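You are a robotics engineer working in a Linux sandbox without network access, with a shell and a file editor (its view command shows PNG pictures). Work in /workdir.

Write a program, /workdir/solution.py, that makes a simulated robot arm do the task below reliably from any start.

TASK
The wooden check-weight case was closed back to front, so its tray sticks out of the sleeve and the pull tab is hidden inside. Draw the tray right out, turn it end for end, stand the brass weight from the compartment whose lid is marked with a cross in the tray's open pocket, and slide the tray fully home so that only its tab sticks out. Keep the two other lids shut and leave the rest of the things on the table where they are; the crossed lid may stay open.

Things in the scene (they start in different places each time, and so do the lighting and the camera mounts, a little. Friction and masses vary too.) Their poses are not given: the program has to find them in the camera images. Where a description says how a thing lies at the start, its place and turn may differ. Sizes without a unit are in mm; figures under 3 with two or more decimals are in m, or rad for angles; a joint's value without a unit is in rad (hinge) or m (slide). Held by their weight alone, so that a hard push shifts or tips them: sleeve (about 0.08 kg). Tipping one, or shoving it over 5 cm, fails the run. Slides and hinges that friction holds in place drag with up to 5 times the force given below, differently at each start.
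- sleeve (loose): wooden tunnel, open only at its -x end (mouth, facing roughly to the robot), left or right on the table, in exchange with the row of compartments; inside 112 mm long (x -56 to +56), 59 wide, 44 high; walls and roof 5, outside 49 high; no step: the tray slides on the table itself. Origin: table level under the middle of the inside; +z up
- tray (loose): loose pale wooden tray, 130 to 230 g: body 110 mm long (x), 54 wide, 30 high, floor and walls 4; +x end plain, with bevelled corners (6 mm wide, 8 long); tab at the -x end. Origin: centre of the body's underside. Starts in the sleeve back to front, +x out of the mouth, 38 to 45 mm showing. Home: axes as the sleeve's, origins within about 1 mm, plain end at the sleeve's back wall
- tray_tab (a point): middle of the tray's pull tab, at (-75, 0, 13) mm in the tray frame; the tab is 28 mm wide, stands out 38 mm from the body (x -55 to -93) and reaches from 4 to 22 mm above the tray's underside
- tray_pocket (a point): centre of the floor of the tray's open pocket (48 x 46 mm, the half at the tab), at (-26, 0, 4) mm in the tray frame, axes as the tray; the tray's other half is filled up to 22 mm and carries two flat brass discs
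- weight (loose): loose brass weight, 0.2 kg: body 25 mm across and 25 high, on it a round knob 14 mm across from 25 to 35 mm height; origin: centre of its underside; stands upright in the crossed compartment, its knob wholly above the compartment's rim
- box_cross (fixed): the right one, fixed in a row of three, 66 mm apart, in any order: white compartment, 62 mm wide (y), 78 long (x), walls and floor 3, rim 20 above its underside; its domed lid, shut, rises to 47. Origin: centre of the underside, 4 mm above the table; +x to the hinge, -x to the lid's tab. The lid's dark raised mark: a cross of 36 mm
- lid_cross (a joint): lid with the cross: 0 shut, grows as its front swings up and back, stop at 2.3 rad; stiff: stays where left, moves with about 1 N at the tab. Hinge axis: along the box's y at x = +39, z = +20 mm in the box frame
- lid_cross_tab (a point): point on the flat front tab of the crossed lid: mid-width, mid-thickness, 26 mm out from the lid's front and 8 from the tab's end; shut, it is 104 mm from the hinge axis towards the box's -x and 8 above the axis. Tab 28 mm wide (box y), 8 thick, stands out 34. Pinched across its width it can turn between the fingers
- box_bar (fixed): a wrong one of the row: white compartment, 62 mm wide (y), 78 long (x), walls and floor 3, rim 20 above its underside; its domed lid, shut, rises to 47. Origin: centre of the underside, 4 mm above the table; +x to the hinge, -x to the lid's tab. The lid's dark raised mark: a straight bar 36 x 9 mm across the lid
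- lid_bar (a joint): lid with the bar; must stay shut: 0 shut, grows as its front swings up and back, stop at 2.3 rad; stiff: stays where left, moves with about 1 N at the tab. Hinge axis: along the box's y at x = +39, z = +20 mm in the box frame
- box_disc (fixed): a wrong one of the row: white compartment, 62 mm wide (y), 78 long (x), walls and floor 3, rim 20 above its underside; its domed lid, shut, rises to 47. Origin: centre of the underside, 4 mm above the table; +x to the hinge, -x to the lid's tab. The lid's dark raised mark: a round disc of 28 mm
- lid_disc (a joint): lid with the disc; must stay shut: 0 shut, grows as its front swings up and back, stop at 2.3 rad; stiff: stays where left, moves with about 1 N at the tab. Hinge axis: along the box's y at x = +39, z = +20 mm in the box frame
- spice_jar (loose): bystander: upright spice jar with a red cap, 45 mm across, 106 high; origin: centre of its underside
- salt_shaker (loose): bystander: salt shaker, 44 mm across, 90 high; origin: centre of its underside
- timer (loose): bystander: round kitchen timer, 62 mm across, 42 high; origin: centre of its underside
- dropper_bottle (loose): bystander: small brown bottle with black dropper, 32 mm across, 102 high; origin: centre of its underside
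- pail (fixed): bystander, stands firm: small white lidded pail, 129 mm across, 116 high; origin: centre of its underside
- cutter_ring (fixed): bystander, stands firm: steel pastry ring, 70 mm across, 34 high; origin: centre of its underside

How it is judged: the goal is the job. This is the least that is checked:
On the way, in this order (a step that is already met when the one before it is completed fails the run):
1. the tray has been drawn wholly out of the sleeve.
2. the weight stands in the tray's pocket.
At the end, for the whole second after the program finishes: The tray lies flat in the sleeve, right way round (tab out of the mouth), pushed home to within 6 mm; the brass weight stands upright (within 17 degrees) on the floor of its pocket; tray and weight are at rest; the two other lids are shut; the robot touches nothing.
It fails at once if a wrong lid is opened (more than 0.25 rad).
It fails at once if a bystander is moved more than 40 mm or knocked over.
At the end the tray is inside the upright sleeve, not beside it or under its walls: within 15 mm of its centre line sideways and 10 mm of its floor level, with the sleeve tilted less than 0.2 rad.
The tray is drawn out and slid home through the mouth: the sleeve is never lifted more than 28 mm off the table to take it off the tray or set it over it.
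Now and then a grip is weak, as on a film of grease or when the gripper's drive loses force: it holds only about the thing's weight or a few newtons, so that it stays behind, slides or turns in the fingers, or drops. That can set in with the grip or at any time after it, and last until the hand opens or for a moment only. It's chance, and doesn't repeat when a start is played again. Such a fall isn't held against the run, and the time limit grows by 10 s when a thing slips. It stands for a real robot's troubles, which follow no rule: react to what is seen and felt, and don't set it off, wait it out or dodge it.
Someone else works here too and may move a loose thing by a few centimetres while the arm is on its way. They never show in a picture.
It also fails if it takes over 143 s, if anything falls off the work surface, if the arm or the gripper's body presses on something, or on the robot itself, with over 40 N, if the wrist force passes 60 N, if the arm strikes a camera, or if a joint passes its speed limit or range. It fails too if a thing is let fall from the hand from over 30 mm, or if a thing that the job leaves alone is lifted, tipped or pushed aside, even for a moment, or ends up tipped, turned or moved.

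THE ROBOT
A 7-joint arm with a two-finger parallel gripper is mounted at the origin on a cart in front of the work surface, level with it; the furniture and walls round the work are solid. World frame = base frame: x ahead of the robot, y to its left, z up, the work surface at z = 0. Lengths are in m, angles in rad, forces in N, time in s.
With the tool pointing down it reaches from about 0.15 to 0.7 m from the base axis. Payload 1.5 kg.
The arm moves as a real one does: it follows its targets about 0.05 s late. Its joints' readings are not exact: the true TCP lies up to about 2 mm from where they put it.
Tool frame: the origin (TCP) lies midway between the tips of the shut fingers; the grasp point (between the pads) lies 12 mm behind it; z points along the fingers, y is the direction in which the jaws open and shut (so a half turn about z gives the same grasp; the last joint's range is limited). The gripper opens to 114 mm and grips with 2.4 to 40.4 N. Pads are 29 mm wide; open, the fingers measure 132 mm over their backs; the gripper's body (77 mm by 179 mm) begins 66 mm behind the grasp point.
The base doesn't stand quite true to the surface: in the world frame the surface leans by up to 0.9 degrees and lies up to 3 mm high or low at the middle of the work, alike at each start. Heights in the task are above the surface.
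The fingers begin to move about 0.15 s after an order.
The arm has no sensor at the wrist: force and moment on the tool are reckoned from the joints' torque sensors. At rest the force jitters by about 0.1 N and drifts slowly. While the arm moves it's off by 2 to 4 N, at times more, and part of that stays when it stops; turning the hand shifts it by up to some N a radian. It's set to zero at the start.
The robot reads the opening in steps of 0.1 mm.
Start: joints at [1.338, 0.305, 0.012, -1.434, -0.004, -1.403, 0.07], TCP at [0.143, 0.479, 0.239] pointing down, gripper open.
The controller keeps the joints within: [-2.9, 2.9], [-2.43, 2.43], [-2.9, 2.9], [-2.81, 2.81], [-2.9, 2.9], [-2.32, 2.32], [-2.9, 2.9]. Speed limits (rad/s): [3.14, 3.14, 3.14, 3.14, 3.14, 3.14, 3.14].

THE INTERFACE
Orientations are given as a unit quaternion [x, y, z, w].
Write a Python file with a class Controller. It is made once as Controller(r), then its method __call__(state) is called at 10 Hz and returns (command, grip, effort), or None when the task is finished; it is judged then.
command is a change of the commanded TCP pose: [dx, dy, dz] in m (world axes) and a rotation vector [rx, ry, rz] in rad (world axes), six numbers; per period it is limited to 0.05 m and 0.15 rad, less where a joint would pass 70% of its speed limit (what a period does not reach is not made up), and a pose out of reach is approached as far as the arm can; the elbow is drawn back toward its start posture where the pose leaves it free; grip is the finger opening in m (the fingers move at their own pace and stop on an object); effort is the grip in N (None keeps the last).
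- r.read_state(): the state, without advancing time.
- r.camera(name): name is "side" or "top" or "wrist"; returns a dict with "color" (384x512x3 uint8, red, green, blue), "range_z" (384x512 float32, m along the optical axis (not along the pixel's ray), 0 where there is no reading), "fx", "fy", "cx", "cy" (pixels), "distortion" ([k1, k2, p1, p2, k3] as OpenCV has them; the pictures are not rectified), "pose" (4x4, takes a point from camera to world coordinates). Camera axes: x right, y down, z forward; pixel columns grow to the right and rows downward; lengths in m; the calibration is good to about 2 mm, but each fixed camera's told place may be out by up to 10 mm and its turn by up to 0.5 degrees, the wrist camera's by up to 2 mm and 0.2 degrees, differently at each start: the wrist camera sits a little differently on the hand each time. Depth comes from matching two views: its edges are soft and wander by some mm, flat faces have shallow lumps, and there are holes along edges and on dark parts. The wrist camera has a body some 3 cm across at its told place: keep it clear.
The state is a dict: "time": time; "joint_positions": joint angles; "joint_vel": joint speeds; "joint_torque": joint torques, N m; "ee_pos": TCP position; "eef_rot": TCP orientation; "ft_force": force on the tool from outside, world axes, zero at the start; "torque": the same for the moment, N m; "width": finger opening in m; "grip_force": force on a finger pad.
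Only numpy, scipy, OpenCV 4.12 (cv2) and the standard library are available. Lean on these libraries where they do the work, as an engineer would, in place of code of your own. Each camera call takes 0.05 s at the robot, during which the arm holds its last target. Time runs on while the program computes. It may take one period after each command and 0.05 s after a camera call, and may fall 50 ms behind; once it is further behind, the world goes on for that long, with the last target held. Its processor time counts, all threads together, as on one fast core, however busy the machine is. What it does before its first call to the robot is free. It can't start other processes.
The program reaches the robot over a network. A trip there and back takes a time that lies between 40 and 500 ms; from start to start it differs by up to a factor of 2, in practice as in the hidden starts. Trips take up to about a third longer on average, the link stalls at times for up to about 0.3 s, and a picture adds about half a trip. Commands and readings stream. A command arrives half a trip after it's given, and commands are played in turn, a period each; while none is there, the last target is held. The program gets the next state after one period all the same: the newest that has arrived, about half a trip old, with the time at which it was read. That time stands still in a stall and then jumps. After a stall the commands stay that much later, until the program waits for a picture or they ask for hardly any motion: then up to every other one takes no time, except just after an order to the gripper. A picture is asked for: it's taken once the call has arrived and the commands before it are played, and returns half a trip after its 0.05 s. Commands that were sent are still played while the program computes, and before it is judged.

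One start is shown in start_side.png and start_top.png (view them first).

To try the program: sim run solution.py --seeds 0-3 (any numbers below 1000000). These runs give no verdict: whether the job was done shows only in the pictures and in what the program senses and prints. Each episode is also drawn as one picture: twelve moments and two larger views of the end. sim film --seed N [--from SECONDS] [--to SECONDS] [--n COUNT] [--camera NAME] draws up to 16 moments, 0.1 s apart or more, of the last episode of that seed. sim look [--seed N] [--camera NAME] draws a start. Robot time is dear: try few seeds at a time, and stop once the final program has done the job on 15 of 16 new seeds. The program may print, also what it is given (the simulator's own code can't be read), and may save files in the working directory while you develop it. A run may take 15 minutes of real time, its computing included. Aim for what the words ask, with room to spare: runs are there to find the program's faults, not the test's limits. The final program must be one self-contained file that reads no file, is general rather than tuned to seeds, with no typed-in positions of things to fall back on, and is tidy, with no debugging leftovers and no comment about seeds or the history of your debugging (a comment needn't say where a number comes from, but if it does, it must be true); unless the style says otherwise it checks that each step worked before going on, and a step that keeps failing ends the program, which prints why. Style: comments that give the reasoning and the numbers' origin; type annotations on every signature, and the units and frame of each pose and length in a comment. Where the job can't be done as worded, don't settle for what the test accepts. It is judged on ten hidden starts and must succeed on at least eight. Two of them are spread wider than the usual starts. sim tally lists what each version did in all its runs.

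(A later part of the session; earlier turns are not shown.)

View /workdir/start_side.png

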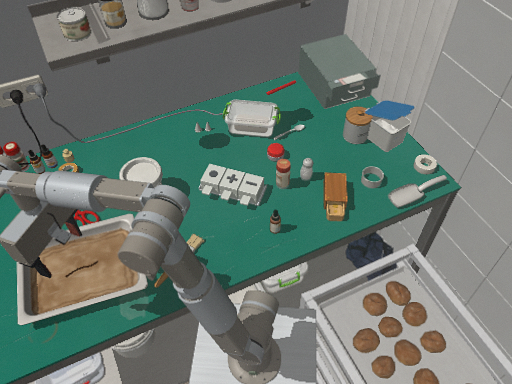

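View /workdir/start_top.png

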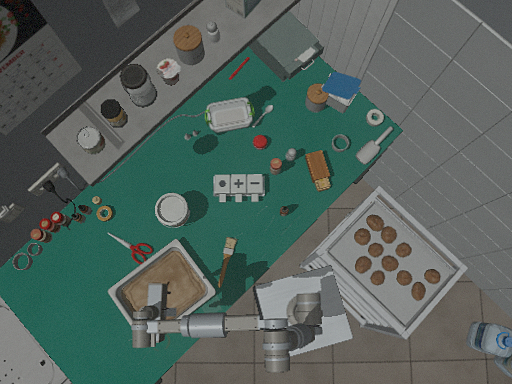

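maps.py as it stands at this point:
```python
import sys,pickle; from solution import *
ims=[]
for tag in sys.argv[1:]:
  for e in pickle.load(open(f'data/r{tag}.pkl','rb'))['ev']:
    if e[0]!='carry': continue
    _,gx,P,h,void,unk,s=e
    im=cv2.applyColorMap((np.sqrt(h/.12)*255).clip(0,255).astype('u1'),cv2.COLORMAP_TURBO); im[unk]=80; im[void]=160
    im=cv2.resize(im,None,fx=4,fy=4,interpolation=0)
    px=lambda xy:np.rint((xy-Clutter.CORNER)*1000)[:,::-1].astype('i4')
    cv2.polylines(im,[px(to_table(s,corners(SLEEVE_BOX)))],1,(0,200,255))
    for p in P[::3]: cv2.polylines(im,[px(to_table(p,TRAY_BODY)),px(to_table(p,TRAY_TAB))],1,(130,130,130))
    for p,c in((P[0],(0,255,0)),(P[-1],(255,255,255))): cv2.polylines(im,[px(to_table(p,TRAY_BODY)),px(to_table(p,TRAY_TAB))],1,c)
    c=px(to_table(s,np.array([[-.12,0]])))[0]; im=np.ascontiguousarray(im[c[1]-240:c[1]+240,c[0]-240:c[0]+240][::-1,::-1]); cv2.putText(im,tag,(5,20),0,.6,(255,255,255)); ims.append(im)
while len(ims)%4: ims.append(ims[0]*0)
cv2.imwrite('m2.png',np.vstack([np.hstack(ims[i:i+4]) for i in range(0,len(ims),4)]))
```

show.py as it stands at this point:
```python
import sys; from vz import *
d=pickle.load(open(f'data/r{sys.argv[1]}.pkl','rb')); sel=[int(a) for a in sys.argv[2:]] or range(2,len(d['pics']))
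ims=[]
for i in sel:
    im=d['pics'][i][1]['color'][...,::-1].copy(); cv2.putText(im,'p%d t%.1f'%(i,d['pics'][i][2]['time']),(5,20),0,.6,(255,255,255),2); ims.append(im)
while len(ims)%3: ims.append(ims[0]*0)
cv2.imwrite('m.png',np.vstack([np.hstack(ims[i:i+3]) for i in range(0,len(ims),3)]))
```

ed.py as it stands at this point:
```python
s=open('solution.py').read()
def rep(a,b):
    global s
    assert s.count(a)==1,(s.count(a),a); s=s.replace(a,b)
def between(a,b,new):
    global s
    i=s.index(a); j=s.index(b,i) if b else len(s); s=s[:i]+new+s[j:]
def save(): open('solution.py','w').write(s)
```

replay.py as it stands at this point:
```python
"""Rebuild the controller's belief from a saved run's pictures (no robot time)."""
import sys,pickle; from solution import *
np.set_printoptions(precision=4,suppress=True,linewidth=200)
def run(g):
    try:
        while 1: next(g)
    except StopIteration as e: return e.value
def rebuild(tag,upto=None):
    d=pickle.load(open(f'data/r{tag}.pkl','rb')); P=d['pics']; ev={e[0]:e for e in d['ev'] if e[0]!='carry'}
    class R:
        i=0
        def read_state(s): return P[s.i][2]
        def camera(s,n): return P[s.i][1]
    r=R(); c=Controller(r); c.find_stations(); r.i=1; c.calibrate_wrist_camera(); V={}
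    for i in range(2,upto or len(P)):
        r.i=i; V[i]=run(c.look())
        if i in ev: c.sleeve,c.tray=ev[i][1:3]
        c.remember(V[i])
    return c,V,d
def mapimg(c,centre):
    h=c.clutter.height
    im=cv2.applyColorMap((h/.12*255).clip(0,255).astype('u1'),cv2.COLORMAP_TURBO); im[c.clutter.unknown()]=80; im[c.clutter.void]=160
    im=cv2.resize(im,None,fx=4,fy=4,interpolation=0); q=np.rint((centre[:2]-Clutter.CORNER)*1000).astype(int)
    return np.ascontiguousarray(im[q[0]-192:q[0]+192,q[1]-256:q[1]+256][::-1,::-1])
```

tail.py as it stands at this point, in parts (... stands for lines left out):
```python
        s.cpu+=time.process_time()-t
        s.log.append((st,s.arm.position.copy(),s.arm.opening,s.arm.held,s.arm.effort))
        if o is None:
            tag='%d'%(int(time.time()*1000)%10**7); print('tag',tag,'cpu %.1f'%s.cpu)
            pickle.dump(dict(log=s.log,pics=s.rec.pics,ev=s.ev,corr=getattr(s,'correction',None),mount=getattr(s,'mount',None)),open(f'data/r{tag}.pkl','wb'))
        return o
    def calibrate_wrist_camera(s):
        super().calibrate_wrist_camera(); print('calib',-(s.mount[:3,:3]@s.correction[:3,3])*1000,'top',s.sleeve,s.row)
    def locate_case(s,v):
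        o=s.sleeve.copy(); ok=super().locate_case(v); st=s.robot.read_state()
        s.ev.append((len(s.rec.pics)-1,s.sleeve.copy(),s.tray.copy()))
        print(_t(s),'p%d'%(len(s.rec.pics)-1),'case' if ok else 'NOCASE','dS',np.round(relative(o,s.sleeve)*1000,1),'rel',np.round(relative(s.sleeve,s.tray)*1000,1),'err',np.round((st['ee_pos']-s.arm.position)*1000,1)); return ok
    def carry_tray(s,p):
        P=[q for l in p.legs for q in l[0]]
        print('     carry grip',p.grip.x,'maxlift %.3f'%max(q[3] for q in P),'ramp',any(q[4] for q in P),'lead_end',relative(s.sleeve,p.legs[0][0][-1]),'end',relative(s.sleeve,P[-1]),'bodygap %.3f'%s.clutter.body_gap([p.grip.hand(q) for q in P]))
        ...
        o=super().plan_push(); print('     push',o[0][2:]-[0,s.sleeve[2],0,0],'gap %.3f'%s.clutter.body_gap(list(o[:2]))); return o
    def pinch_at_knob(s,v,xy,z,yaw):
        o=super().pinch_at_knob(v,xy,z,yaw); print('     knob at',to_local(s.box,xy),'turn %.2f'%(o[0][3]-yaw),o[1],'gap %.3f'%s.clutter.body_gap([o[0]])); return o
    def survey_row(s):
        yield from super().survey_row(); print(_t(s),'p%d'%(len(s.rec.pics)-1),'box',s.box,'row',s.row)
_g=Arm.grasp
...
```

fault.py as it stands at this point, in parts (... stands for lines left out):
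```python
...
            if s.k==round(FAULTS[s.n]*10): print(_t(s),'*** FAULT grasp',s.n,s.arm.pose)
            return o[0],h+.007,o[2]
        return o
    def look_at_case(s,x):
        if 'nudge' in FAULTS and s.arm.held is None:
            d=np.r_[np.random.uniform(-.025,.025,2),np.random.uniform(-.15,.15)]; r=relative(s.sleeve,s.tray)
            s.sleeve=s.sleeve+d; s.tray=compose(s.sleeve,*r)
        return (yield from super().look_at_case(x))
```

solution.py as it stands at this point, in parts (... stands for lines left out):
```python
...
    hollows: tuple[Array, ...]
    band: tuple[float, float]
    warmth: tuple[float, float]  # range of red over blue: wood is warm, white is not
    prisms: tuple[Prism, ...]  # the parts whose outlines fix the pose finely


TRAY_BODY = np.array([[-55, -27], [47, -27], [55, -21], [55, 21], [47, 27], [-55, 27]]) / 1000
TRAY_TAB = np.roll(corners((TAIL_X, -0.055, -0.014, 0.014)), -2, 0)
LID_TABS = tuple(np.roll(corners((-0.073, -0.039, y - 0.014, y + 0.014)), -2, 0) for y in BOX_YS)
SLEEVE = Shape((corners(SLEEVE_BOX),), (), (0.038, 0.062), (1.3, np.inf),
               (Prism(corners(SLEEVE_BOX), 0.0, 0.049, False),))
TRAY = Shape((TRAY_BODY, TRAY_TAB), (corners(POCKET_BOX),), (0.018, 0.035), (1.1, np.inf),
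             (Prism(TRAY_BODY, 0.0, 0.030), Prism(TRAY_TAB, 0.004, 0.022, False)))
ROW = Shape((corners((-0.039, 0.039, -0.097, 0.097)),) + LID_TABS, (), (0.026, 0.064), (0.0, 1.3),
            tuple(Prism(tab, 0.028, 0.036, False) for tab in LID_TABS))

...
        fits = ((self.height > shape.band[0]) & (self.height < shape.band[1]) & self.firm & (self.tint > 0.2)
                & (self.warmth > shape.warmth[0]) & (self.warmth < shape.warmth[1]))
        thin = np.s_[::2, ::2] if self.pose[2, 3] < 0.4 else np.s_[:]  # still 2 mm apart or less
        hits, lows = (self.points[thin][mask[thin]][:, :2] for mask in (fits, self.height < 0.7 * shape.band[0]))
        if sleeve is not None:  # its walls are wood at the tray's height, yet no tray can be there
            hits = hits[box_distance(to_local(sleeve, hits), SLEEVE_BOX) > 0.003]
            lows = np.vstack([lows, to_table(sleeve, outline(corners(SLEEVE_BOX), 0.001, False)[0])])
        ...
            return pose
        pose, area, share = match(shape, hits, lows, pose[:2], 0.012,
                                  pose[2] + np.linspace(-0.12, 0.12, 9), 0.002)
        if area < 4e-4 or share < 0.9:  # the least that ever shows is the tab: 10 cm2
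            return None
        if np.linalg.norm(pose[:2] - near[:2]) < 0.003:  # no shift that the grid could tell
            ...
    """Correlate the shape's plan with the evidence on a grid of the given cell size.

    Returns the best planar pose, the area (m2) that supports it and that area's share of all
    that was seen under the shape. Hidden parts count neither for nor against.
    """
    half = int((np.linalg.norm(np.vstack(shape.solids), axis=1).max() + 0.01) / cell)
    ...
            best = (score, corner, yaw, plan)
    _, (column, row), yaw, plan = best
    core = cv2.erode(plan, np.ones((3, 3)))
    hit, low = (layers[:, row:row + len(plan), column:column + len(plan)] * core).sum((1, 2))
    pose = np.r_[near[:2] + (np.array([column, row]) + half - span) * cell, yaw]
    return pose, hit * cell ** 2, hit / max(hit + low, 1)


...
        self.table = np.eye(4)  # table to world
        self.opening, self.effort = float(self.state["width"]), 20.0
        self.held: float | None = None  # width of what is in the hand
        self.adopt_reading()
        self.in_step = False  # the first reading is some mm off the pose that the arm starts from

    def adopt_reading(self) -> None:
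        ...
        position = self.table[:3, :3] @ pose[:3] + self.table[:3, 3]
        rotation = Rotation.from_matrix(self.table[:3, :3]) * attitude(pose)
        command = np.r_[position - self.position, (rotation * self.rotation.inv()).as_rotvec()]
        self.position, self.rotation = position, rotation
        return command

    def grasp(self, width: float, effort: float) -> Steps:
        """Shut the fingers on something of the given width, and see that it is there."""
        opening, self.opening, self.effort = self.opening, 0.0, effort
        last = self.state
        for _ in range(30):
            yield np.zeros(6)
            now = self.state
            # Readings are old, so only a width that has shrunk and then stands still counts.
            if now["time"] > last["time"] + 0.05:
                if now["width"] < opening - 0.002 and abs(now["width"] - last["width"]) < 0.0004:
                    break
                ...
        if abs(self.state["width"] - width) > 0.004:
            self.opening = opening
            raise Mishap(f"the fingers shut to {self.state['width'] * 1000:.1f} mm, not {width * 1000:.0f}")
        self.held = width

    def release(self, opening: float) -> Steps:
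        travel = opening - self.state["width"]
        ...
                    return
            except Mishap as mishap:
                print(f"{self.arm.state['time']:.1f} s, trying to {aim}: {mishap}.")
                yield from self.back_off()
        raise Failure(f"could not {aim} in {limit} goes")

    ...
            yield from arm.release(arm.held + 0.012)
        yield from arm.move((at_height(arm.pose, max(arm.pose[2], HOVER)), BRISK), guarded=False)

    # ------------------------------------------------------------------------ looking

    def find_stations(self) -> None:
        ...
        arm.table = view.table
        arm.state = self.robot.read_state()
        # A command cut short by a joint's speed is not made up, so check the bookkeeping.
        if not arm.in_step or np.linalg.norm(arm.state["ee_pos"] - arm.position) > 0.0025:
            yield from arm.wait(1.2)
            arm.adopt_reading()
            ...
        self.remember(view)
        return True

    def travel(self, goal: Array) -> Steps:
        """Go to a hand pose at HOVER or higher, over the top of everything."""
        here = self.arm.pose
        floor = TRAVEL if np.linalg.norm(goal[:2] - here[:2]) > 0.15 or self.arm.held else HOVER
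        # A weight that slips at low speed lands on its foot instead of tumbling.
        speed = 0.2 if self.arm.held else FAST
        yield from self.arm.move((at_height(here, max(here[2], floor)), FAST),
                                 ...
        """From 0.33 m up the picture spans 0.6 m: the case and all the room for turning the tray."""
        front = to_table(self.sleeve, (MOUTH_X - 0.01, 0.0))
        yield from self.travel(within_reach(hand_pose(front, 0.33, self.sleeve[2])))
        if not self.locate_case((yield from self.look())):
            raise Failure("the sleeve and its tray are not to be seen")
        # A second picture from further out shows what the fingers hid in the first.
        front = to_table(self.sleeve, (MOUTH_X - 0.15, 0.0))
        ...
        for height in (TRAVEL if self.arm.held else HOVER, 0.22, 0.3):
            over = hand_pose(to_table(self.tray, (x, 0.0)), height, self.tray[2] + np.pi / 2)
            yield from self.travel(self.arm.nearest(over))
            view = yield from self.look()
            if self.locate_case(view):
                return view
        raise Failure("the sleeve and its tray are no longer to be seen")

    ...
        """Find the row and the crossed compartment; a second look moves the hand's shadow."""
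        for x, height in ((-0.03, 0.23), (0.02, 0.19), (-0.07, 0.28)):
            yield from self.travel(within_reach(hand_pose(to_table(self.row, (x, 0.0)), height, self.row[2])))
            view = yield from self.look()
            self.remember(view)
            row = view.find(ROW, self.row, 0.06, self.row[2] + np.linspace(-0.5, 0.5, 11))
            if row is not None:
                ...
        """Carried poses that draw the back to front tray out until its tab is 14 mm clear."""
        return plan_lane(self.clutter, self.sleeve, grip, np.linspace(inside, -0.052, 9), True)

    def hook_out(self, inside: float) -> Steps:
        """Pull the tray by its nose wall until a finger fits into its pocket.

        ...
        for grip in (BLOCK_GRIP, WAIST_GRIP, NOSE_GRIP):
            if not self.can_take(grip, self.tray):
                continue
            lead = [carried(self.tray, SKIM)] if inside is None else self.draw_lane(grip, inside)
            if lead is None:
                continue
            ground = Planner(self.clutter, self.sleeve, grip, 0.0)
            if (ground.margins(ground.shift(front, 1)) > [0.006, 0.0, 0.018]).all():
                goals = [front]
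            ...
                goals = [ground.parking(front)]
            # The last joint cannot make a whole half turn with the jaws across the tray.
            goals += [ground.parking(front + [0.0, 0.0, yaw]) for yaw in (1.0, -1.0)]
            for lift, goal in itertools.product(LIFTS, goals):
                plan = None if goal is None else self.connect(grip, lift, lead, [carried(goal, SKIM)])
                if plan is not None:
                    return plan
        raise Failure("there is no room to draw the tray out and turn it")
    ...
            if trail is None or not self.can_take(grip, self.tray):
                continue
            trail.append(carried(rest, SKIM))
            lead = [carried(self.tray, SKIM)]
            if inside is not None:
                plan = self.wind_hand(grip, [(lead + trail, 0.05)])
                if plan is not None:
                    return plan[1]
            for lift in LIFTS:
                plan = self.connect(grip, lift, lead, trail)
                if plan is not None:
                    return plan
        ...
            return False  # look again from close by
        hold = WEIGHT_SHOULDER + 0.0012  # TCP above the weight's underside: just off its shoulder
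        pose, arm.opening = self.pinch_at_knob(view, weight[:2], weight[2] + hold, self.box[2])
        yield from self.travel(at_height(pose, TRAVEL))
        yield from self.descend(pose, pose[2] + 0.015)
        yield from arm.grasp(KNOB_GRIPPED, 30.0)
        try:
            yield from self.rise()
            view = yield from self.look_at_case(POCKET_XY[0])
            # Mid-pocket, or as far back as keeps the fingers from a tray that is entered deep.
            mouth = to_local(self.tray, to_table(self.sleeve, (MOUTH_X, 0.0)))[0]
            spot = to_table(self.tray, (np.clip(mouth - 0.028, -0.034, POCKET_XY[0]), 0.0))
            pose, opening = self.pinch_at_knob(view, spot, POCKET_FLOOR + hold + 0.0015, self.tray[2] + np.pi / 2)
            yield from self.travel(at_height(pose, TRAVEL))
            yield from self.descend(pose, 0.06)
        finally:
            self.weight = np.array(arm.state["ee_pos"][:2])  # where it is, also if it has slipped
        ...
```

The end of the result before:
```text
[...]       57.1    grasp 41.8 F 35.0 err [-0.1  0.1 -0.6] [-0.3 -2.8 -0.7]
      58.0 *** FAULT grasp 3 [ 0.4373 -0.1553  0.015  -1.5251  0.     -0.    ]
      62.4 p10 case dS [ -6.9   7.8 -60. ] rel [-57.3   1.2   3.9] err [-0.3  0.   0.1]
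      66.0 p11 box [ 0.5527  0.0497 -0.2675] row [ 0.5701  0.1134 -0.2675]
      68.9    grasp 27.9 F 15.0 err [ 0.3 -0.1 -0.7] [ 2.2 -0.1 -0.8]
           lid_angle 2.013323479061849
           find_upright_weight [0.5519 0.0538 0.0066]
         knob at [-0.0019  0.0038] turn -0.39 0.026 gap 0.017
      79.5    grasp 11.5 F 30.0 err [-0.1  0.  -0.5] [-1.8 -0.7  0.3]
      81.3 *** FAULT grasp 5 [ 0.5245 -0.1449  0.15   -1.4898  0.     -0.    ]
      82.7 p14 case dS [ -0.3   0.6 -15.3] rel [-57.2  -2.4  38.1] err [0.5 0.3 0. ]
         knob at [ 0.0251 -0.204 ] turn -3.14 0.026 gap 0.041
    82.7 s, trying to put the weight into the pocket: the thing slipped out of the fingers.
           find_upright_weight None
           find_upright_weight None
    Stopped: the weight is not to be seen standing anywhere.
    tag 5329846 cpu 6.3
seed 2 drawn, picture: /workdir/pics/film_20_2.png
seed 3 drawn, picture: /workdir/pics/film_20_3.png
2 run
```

```bash
cd /workdir; python3 maps.py 5393856 5329846; python3 show.py 5329846 6 7 8 14 15 16
```

View /workdir/m.png

View /workdir/m2.png

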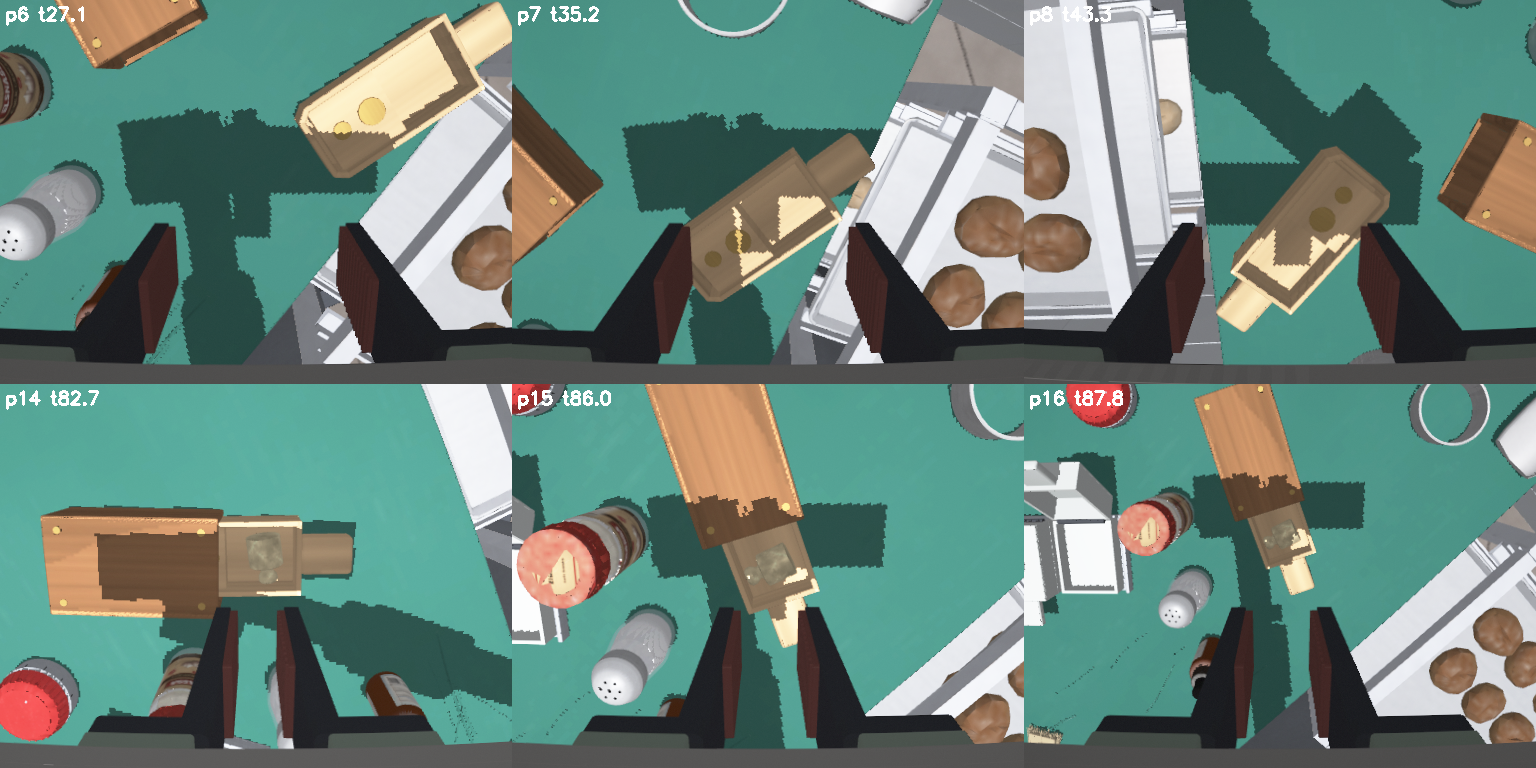

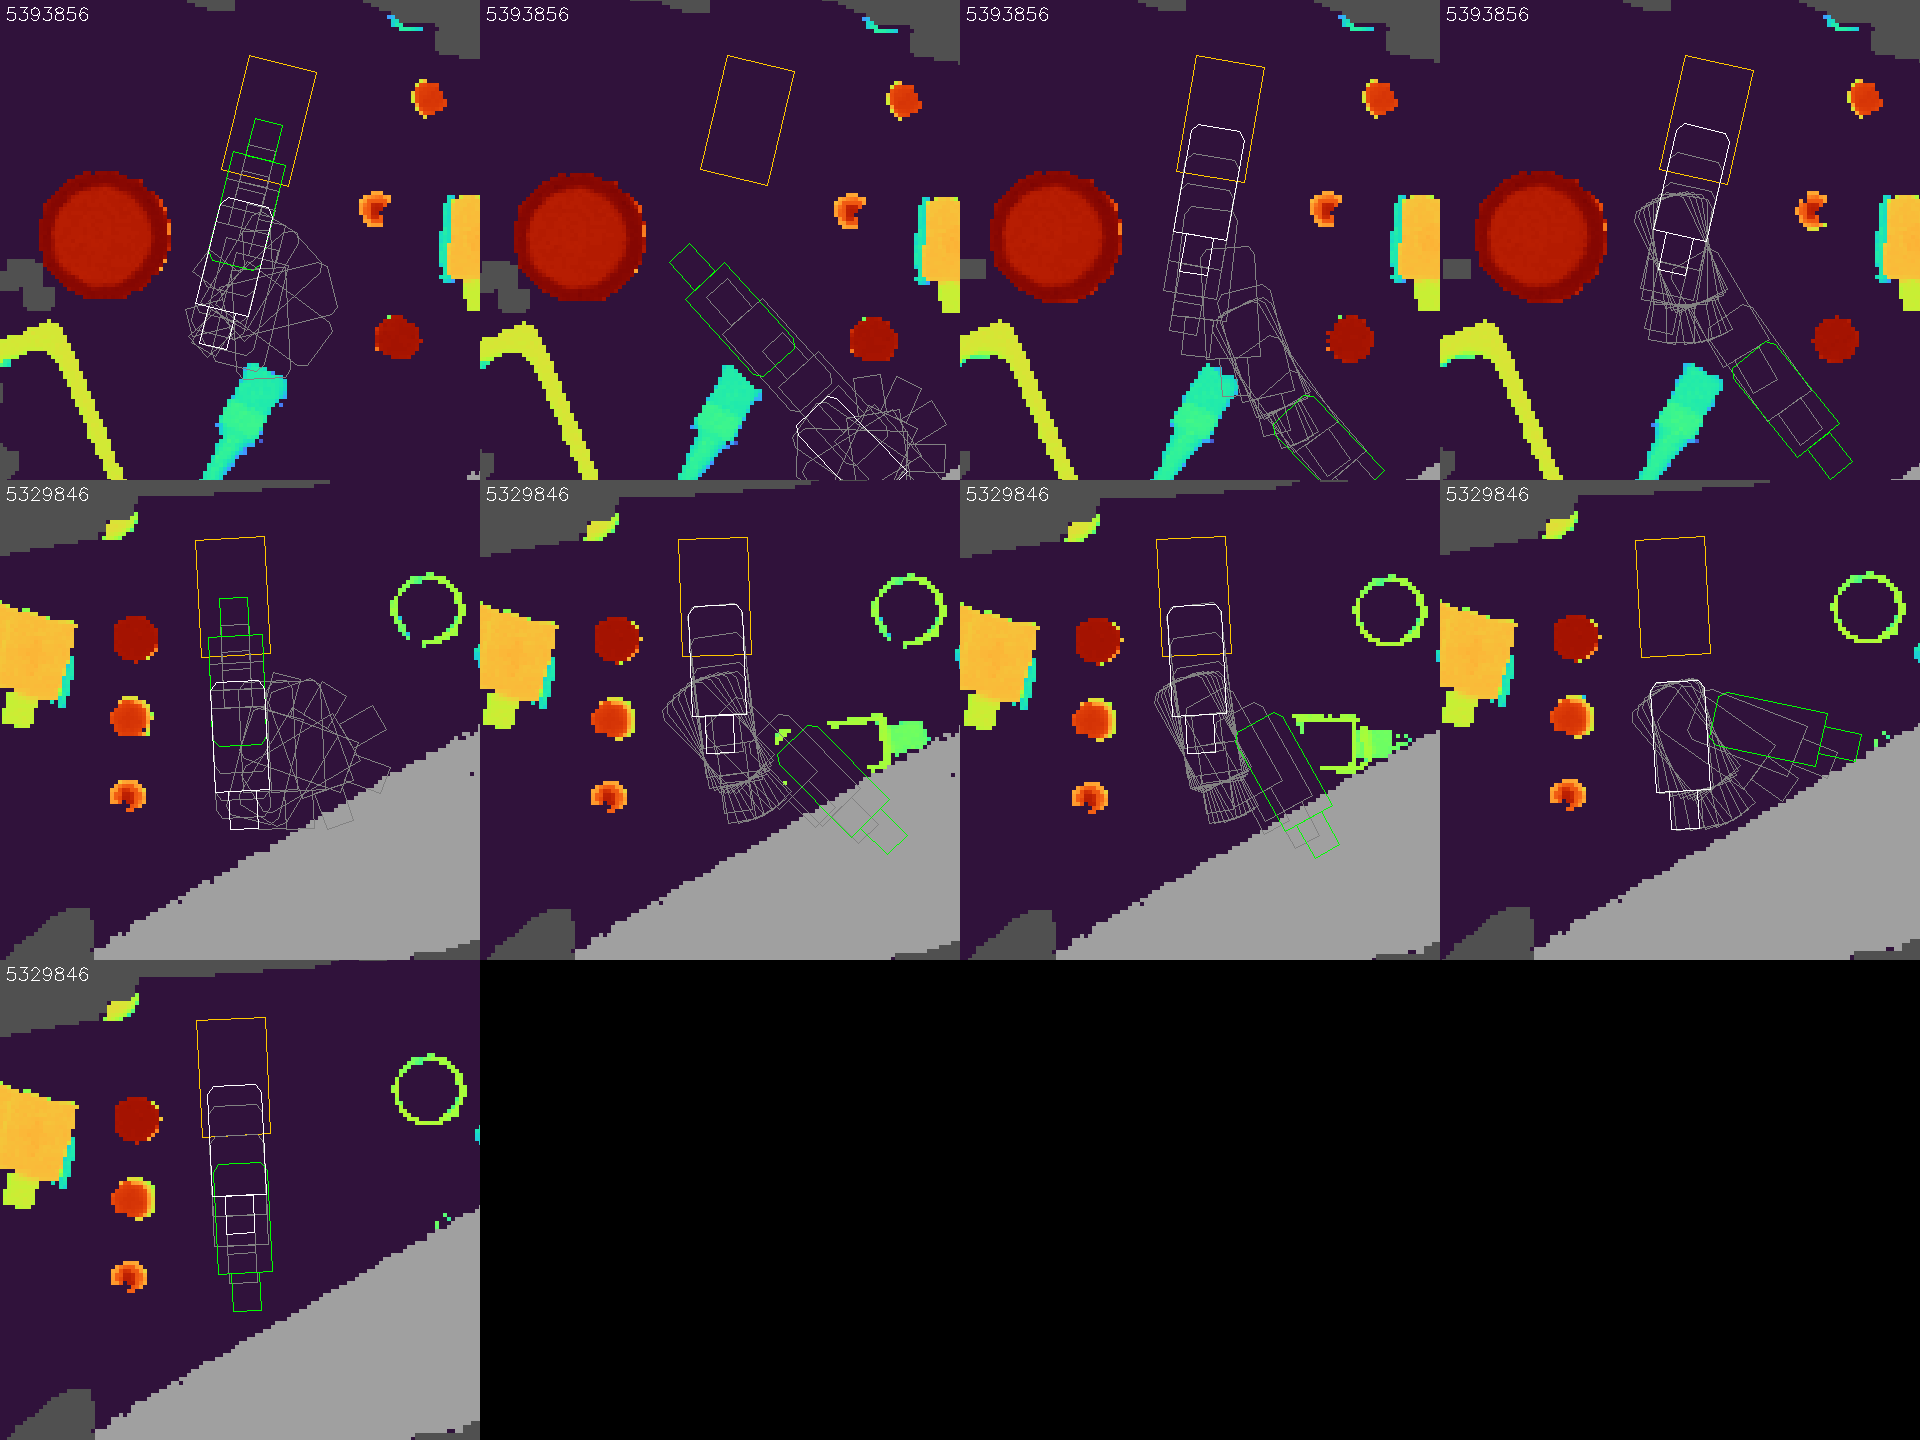

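```bash
cd /workdir; python3 - <<'E'
from ed import *
rep('''        if sleeve is not None:  # its walls''','''        beyond = self.lens.rays[thin][self.height[thin] < -0.01]  # sight lines past the table's edge
        lows = np.vstack([lows, self.intersect(beyond, 0.0)])
        if sleeve is not None:  # its walls''')
rep("for mask in (fits, self.height < 0.7 * shape.band[0]))","for mask in\n                      (fits, (self.height < 0.7 * shape.band[0]) & (self.height > -0.01)))")
rep('''    prisms: tuple[Prism, ...]  #''','''    least_area: float  # m2 of it that must be in view
    prisms: tuple[Prism, ...]  #''')
rep("(1.3, np.inf),","(1.3, np.inf), 35e-4,")
rep("(1.1, np.inf),","(1.1, np.inf), 4e-4,")
rep("(0.0, 1.3),","(0.0, 1.3), 100e-4,")
rep("if area < 4e-4 or share < 0.9:  # the least that ever shows is the tab: 10 cm2","if area < shape.least_area or share < 0.88:")
rep('''    hit, low = (layers[:, row:row + len(plan), column:column + len(plan)] * core).sum((1, 2))
''','''    window = layers[:, row:row + len(plan), column:column + len(plan)]
    hit, low = (window * core).sum((1, 2))
    stray = (window[0] * (cv2.dilate(plan, rim) - cv2.dilate(plan, np.ones((3, 3))))).sum()
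''')
rep("hit / max(hit + low, 1)","hit / max(hit + low + stray, 1)")
rep('''    that was seen under the shape. Hidden''','''    that speaks for or against it. Hidden''')
between("    def locate_case(","    def travel(",'''    def locate_sleeve(self, view: View) -> bool:
        """Update the sleeve's pose from a picture, if enough of it is in there."""
        sleeve = view.find(SLEEVE, self.sleeve, 0.08, self.sleeve[2] + np.linspace(-0.6, 0.6, 9))
        if sleeve is not None:
            self.sleeve = sleeve
        return sleeve is not None

    def locate_tray(self, view: View) -> bool:
        """Update the tray's pose from a picture: near where it was expected, else anywhere."""
        for radius, yaws in ((0.06, np.linspace(-0.3, 0.3, 7)), (0.2, np.arange(-np.pi, np.pi, 0.14))):
            tray = view.find(TRAY, self.tray, radius, self.tray[2] + yaws, self.sleeve)
            if tray is not None:
                self.tray = tray
                self.remember(view)
                return True
        return False

''')
rep('''        if not self.locate_case((yield from self.look())):
''','''        view = yield from self.look()
        if not (self.locate_sleeve(view) and self.locate_tray(view)):
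''')
between("    def look_at_case(","    def survey_row(",'''    def look_at_case(self, x: float, height: float = HOVER) -> Steps:
        """Find sleeve and tray from over the tray's axis at x (tray frame); returns the View."""
        def look_along(pose: Array, along: float, z: float) -> Steps:
            yield from self.travel(self.arm.nearest(hand_pose(to_table(pose, (along, 0.0)), z, pose[2] + np.pi / 2)))
            return (yield from self.look())

        for z in (height, 0.2, 0.27):
            # A tray that stands apart does not share a close picture with the sleeve. It is
            # looked at last, since it is what the hand comes down on.
            ahead = to_local(self.sleeve, to_table(self.tray, (x, 0.0)))
            apart = ahead[0] < -0.125 or abs(ahead[1]) > 0.04
            found = apart and self.locate_sleeve((yield from look_along(self.sleeve, -0.03, z)))
            view = yield from look_along(self.tray, x, z)
            if (found or self.locate_sleeve(view)) and self.locate_tray(view):
                return view
        raise Failure("the sleeve and its tray are no longer to be seen")

''')
rep('''        floor = TRAVEL if np.linalg.norm(goal[:2] - here[:2]) > 0.15 or self.arm.held else HOVER
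''','''        floor = TRAVEL if np.linalg.norm(goal[:2] - here[:2]) > 0.15 or self.arm.held else HOVER
''')
rep('"""Go to a hand pose at HOVER or higher, over the top of everything."""','"""Go to a hand pose over the top of everything."""')
rep('''            view = yield from self.look_at_case(POCKET_XY[0])
''','''            # Low over the pocket, so that a slip is a short fall, yet 15 mm above the sleeve.
            view = yield from self.look_at_case(POCKET_XY[0], 0.09)
''')
rep('''            yield from self.travel(at_height(pose, TRAVEL))
            yield from self.descend(pose, 0.06)
''','''            if np.linalg.norm(pose[:2] - arm.pose[:2]) > 0.015:
                yield from self.travel(at_height(pose, HOVER))
            yield from self.descend(pose, 0.05)
''')
rep("arm.position) > 0.0025","arm.position) > 0.004")
rep('''            for lift, goal in itertools.product(LIFTS, goals):
                plan = None if goal is None else self.connect(grip, lift, lead, [carried(goal, SKIM)])
''','''            # Lower is better, but a skewed stop on the way is worse than the next lift up.
            for i, j in sorted(np.ndindex(len(LIFTS), len(goals)), key=lambda ij: ij[0] + 1.5 * (ij[1] > 0)):
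                plan = None if goals[j] is None else self.connect(grip, LIFTS[i], lead, [carried(goals[j], SKIM)])
''')
rep("lead = [carried(self.tray, SKIM)] if inside is None else","lead = self.lift_off() if inside is None else")
rep('''            lead = [carried(self.tray, SKIM)]
            if inside is not None:
                plan = self.wind_hand(grip, [(lead + trail, 0.05)])
''','''            if inside is not None:
                plan = self.wind_hand(grip, [([carried(self.tray, SKIM)] + trail, 0.05)])
''')
rep("plan = self.connect(grip, lift, lead, trail)","plan = self.connect(grip, lift, self.lift_off(), trail)")
rep('''    def hook_out(''','''    def lift_off(self) -> list[Array]:
        """Carried poses that raise a tray from where it lies and back it off the sleeve."""
        poses = [carried(self.tray, SKIM)]
        while len(poses) < 8 and box_distance(to_local(self.sleeve, to_table(poses[-1], TRAY_RIM)), SLEEVE_BOX).min() < 0.005:
            poses.append(poses[-1] - np.r_[0.01 * np.cos(self.sleeve[2]), 0.01 * np.sin(self.sleeve[2]), 0, 0, 0])
        return poses

    def hook_out(''')
rep('''        self.adopt_reading()
        self.in_step''','''        self.path: list[Array] = []  # hand poses commanded since the last grasp
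        self.adopt_reading()
        self.in_step''')
rep('''        self.position, self.rotation = position, rotation
        return command
''','''        self.position, self.rotation = position, rotation
        self.path.append(pose)
        return command

    def let_go(self) -> Steps:
        """Free the hand. What it still holds goes back the way it came, so as not to fall."""
        if self.held is not None:
            if self.state["width"] > self.held - 0.006:
                for pose in self.path[::-1]:
                    yield self._command(pose)
            yield from self.release(self.state["width"] + 0.012)
''')
rep("        self.held = width\n","        self.held, self.path = width, []\n")
between("                yield from self.back_off()","    # ------------------------------------------------------------------------ looking",'''                yield from self.arm.let_go()
                here = self.arm.pose
                yield from self.arm.move((at_height(here, max(here[2], HOVER)), BRISK), guarded=False)
        raise Failure(f"could not {aim} in {limit} goes")

''')
save()
t=open('tail.py').read()
i=t.index("    def locate_case"); j=t.index("    def carry_tray")
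t=t[:i]+'''    dS=np.zeros(3)
    def locate_sleeve(s,v):
        o=s.sleeve.copy(); ok=super().locate_sleeve(v); s.dS=relative(o,s.sleeve)
        if not ok: print(_t(s),'p%d'%(len(s.rec.pics)-1),'NOSLEEVE')
        if ok and np.abs(s.dS*[1,1,.15]).max()>.006 and len(s.rec.pics)>3: print(_t(s),'SLEEVE MOVED',s.dS*1000)
        return ok
    def locate_tray(s,v):
        o=s.tray.copy(); ok=super().locate_tray(v); st=s.robot.read_state()
        s.ev.append((len(s.rec.pics)-1,s.sleeve.copy(),s.tray.copy()))
        dT=relative(o,s.tray)
        if ok and np.abs(dT*[1,1,.08]).max()>.006 and len(s.rec.pics)>3: print(_t(s),'TRAY OFF',dT*1000)
        print(_t(s),'p%d'%(len(s.rec.pics)-1),'case' if ok else 'NOTRAY','dS',np.round(s.dS*1000,1),'rel',np.round(relative(s.sleeve,s.tray)*1000,1),'err',np.round((st['ee_pos']-s.arm.position)*1000,1)); return ok
'''+t[j:]
t=t.replace("print('tag',tag,'cpu %.1f'%s.cpu)","print('tag',tag,'cpu %.1f'%s.cpu,'weak',[(round(l[0]['time'],1),round(l[0]['grip_force'],1)) for i,l in enumerate(s.log) if l[3] and l[0]['grip_force']<.7*l[4] and s.log[i-8][4]==l[4]][::10])")
open('tail.py','w').write(t)
E
sed -i 's/def look_at_case(s,x)/def look_at_case(s,*x)/; s/super().look_at_case(x)/super().look_at_case(*x)/' fault.py
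cat > regress.py <<'E'
from replay import *
import solution,glob,os
m=solution.match; last=[]
def mm(*a):
    o=m(*a); last.append(o[1:]); return o
solution.match=mm
for f in sys.argv[1:]:
    tag=os.path.basename(f)[1:-4]; c,V,d=rebuild(tag); out=[]
    for e in d['ev']:
        if e[0]=='carry': continue
        c.sleeve,c.tray=e[1].copy(),e[2].copy(); a=c.locate_sleeve(V[e[0]]); sa=last[-1]; b=c.locate_tray(V[e[0]]); sb=last[-1]; dt=relative(e[2],c.tray)
        out.append('p%d S%d(%.0f,%.2f) T%d(%.0f,%.2f)%s'%(e[0],a,sa[0]*1e4,sa[1],b,sb[0]*1e4,sb[1],' DIFF%s'%dt if abs(dt*[1,1,.1]).max()>.003 else ''))
    print(tag,' | '.join(out))
E
ls data/r*.pkl | grep -v -e 266844 -e 437912 | xargs -P4 -n4 python3 regress.py
```

```text
3190988 p2 S1(74,1.00) T1(17,1.00) | p3 S1(67,1.00) T1(18,0.95) | p4 S0(25,1.00) T1(32,0.97) | p5 S1(69,1.00) T1(9,1.00) | p9 S1(73,1.00) T1(9,0.99) | p10 S1(71,1.00) T1(9,0.98) | p11 S1(73,1.00) T1(10,0.97)
3444491 p2 S1(72,1.00) T1(14,0.99) | p3 S0(0,0.00) T1(15,0.99) | p4 S1(66,1.00) T1(14,0.93) | p5 S1(60,0.98) T1(23,0.96) | p6 S1(67,1.00) T1(32,0.97) | p7 S1(68,1.00) T1(9,0.98)
3563932 p2 S1(73,1.00) T1(18,1.00) | p3 S0(0,0.00) T1(17,0.95) | p4 S1(67,1.00) T1(18,0.93) | p5 S1(61,0.98) T1(24,0.96) | p6 S1(64,0.98) T1(33,0.96) | p7 S1(71,1.00) T1(8,0.99) | p11 S1(73,1.00) T1(11,0.97) | p12 S1(73,1.00) T1(10,1.00) | p13 S1(72,1.00) T1(9,1.00) | p14 S1(68,1.00) T1(8,1.00)
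3590600 p2 S1(72,1.00) T1(16,1.00) | p3 S0(0,0.00) T1(16,0.95) | p4 S1(66,1.00) T1(15,0.94) | p5 S1(61,0.99) T1(23,0.96) | p6 S1(62,0.98) T1(32,0.97) | p7 S1(68,1.00) T1(9,1.00) | p11 S1(73,1.00) T1(9,1.00) | p12 S1(72,1.00) T1(9,0.98) | p13 S1(73,1.00) T1(9,1.00) | p14 S1(66,1.00) T1(7,1.00)
2175620 p2 S1(47,1.00) T1(18,0.94) | p3 S1(66,1.00) T1(18,0.95) | p4 S1(64,0.99) T1(24,0.96) | p5 S1(66,0.98) T1(32,0.96) | p6 S1(69,1.00) T1(8,1.00) | p10 S1(71,1.00) T1(9,1.00) | p11 S1(70,1.00) T1(9,0.94) | p12 S1(72,1.00) T1(9,0.95) | p13 S1(67,1.00) T1(8,1.00)
2192857 p2 S1(49,1.00) T1(16,0.93) | p3 S1(65,1.00) T1(14,0.92) | p4 S1(60,0.99) T1(24,0.96) | p5 S0(3,0.68) T1(32,0.97) | p6 S0(11,0.96) T1(27,0.97) | p7 S1(68,1.00) T1(9,1.00) | p11 S1(72,1.00) T1(9,0.99) | p12 S1(71,1.00) T1(9,1.00) | p13 S1(72,1.00) T1(9,0.99) | p14 S1(65,1.00) T1(7,1.00)
2596106 p2 S1(73,1.00) T1(16,1.00) | p3 S1(67,1.00) T1(17,0.95) | p4 S1(70,1.00) T1(31,0.97) | p5 S1(69,1.00) T1(9,1.00) | p9 S1(73,1.00) T1(9,1.00) | p10 S1(70,1.00) T1(9,0.95) | p11 S1(71,1.00) T1(9,0.94) | p12 S1(70,1.00) T1(9,1.00) DIFF[-0.0001 -0.0012 -0.0308] | p13 S1(67,1.00) T1(8,1.00)
2904978 p2 S1(73,1.00) T1(16,1.00) | p3 S1(66,1.00) T1(16,0.93) | p4 S1(60,0.99) T1(23,0.95) | p5 S1(62,0.98) T1(33,0.97) | p6 S1(69,1.00) T1(9,1.00) | p10 S1(70,1.00) T1(9,1.00) | p11 S1(72,1.00) T1(9,1.00) | p12 S1(72,1.00) T1(10,1.00) | p13 S1(66,1.00) T1(7,1.00)
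3603612 p2 S1(73,1.00) T1(17,0.98) | p3 S0(0,0.00) T1(16,0.97) | p4 S1(66,1.00) T1(15,0.93) | p5 S1(62,0.99) T1(24,0.95) | p6 S0(23,0.99) T1(32,0.97) | p7 S1(69,1.00) T1(9,0.99) | p11 S1(72,1.00) T1(9,1.00) | p12 S1(72,1.00) T1(9,0.99) | p13 S1(74,1.00) T1(10,0.98) | p14 S1(70,1.00) T1(9,1.00) | p15 S1(68,1.00) T1(7,1.00)
3739856 p2 S1(74,1.00) T1(18,1.00) | p3 S0(0,0.00) T1(17,0.95) | p4 S1(67,1.00) T1(18,0.94) | p5 S1(60,0.98) T1(24,0.95) | p6 S1(64,0.98) T1(33,0.96) | p7 S1(69,1.00) T1(9,0.91) | p11 S1(73,1.00) T1(10,0.99) | p12 S1(72,1.00) T1(10,1.00) | p13 S1(72,1.00) T1(10,0.99) | p14 S1(65,1.00) T1(8,1.00) DIFF[-0.0001  0.0045  0.0654]
3871089 p2 S1(73,1.00) T1(15,1.00) | p3 S0(0,0.00) T1(16,0.95) | p4 S1(67,1.00) T1(17,0.94) | p5 S1(61,0.99) T1(25,0.96) | p6 S1(63,0.98) T1(33,0.97) | p7 S1(69,1.00) T1(9,0.98) | p11 S1(73,1.00) T1(9,0.99) | p12 S1(73,1.00) T1(9,0.99) | p13 S1(73,1.00) T1(9,1.00) | p14 S1(67,1.00) T1(7,1.00)
4190337 p2 S1(74,1.00) T1(17,1.00) | p3 S0(0,0.00) T1(17,0.97) | p4 S1(67,1.00) T1(18,0.95) | p5 S0(25,1.00) T1(31,0.96) | p6 S1(69,1.00) T1(10,1.00) | p10 S1(73,1.00) T1(10,1.00) | p11 S1(72,1.00) T1(10,0.99) | p12 S1(73,1.00) T1(10,0.99)
4645494 p2 S1(72,1.00) T1(13,0.98) | p4 S1(66,1.00) T1(14,0.93) | p5 S1(60,0.98) T1(23,0.96) | p6 S1(67,1.00) T1(31,0.96) | p7 S1(68,1.00) T1(9,0.94) | p11 S1(72,1.00) T1(9,0.99) | p12 S1(71,1.00) T1(9,0.92) | p13 S1(73,1.00) T1(9,0.99) | p14 S1(66,1.00) T1(7,1.00)
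4965505 p2 S1(74,1.00) T1(18,1.00) | p4 S1(67,1.00) T1(18,0.95) | p5 S0(25,1.00) T1(32,0.97) | p6 S1(68,1.00) T1(9,0.99) | p10 S1(72,1.00) T1(9,1.00) | p11 S1(72,1.00) T1(10,1.00) | p12 S1(72,1.00) T1(10,0.97) | p13 S1(70,1.00) T1(9,1.00) | p14 S1(67,1.00) T1(7,1.00)
5329846 p2 S1(73,1.00) T1(17,1.00) | p4 S1(62,1.00) T1(18,0.93) | p5 S1(68,1.00) T1(24,0.96) | p6 S0(14,1.00) T1(33,0.96) DIFF[ 0.0196 -0.0213  0.9538] | p7 S0(15,0.99) T1(31,0.99) DIFF[ 0.0154 -0.0285  1.0372] | p8 S0(22,0.96) T1(31,0.96) | p9 S1(61,1.00) T1(30,0.96) | p10 S1(69,1.00) T1(8,0.99) | p14 S1(72,1.00) T1(9,0.93)
5393856 p2 S1(71,1.00) T1(15,0.99) | p4 S1(63,1.00) T1(16,0.99) | p5 S1(53,1.00) T1(24,0.94) | p6 S0(2,0.61) T1(32,0.99) DIFF[ 0.0112  0.0077 -0.2066] | p7 S0(9,0.97) T1(28,0.97) | p8 S0(0,0.00) T1(30,0.96) DIFF[-0.0316 -0.0354  0.0928] | p9 S0(0,0.00) T1(27,0.95) DIFF[-0.032  -0.0354  0.0933] | p10 S0(15,0.96) T1(30,0.94) | p11 S0(0,0.00) T1(31,0.95) DIFF[-0.0298 -0.0344  0.3167] | p12 S0(21,0.97) T1(29,0.95) | p13 S1(73,1.00) T1(9,0.99) | p17 S1(73,1.00) T1(9,1.00) | p18 S1(73,1.00) T1(9,1.00) | p19 S1(72,1.00) T1(9,1.00) | p20 S1(59,1.00) T1(7,1.00)
```

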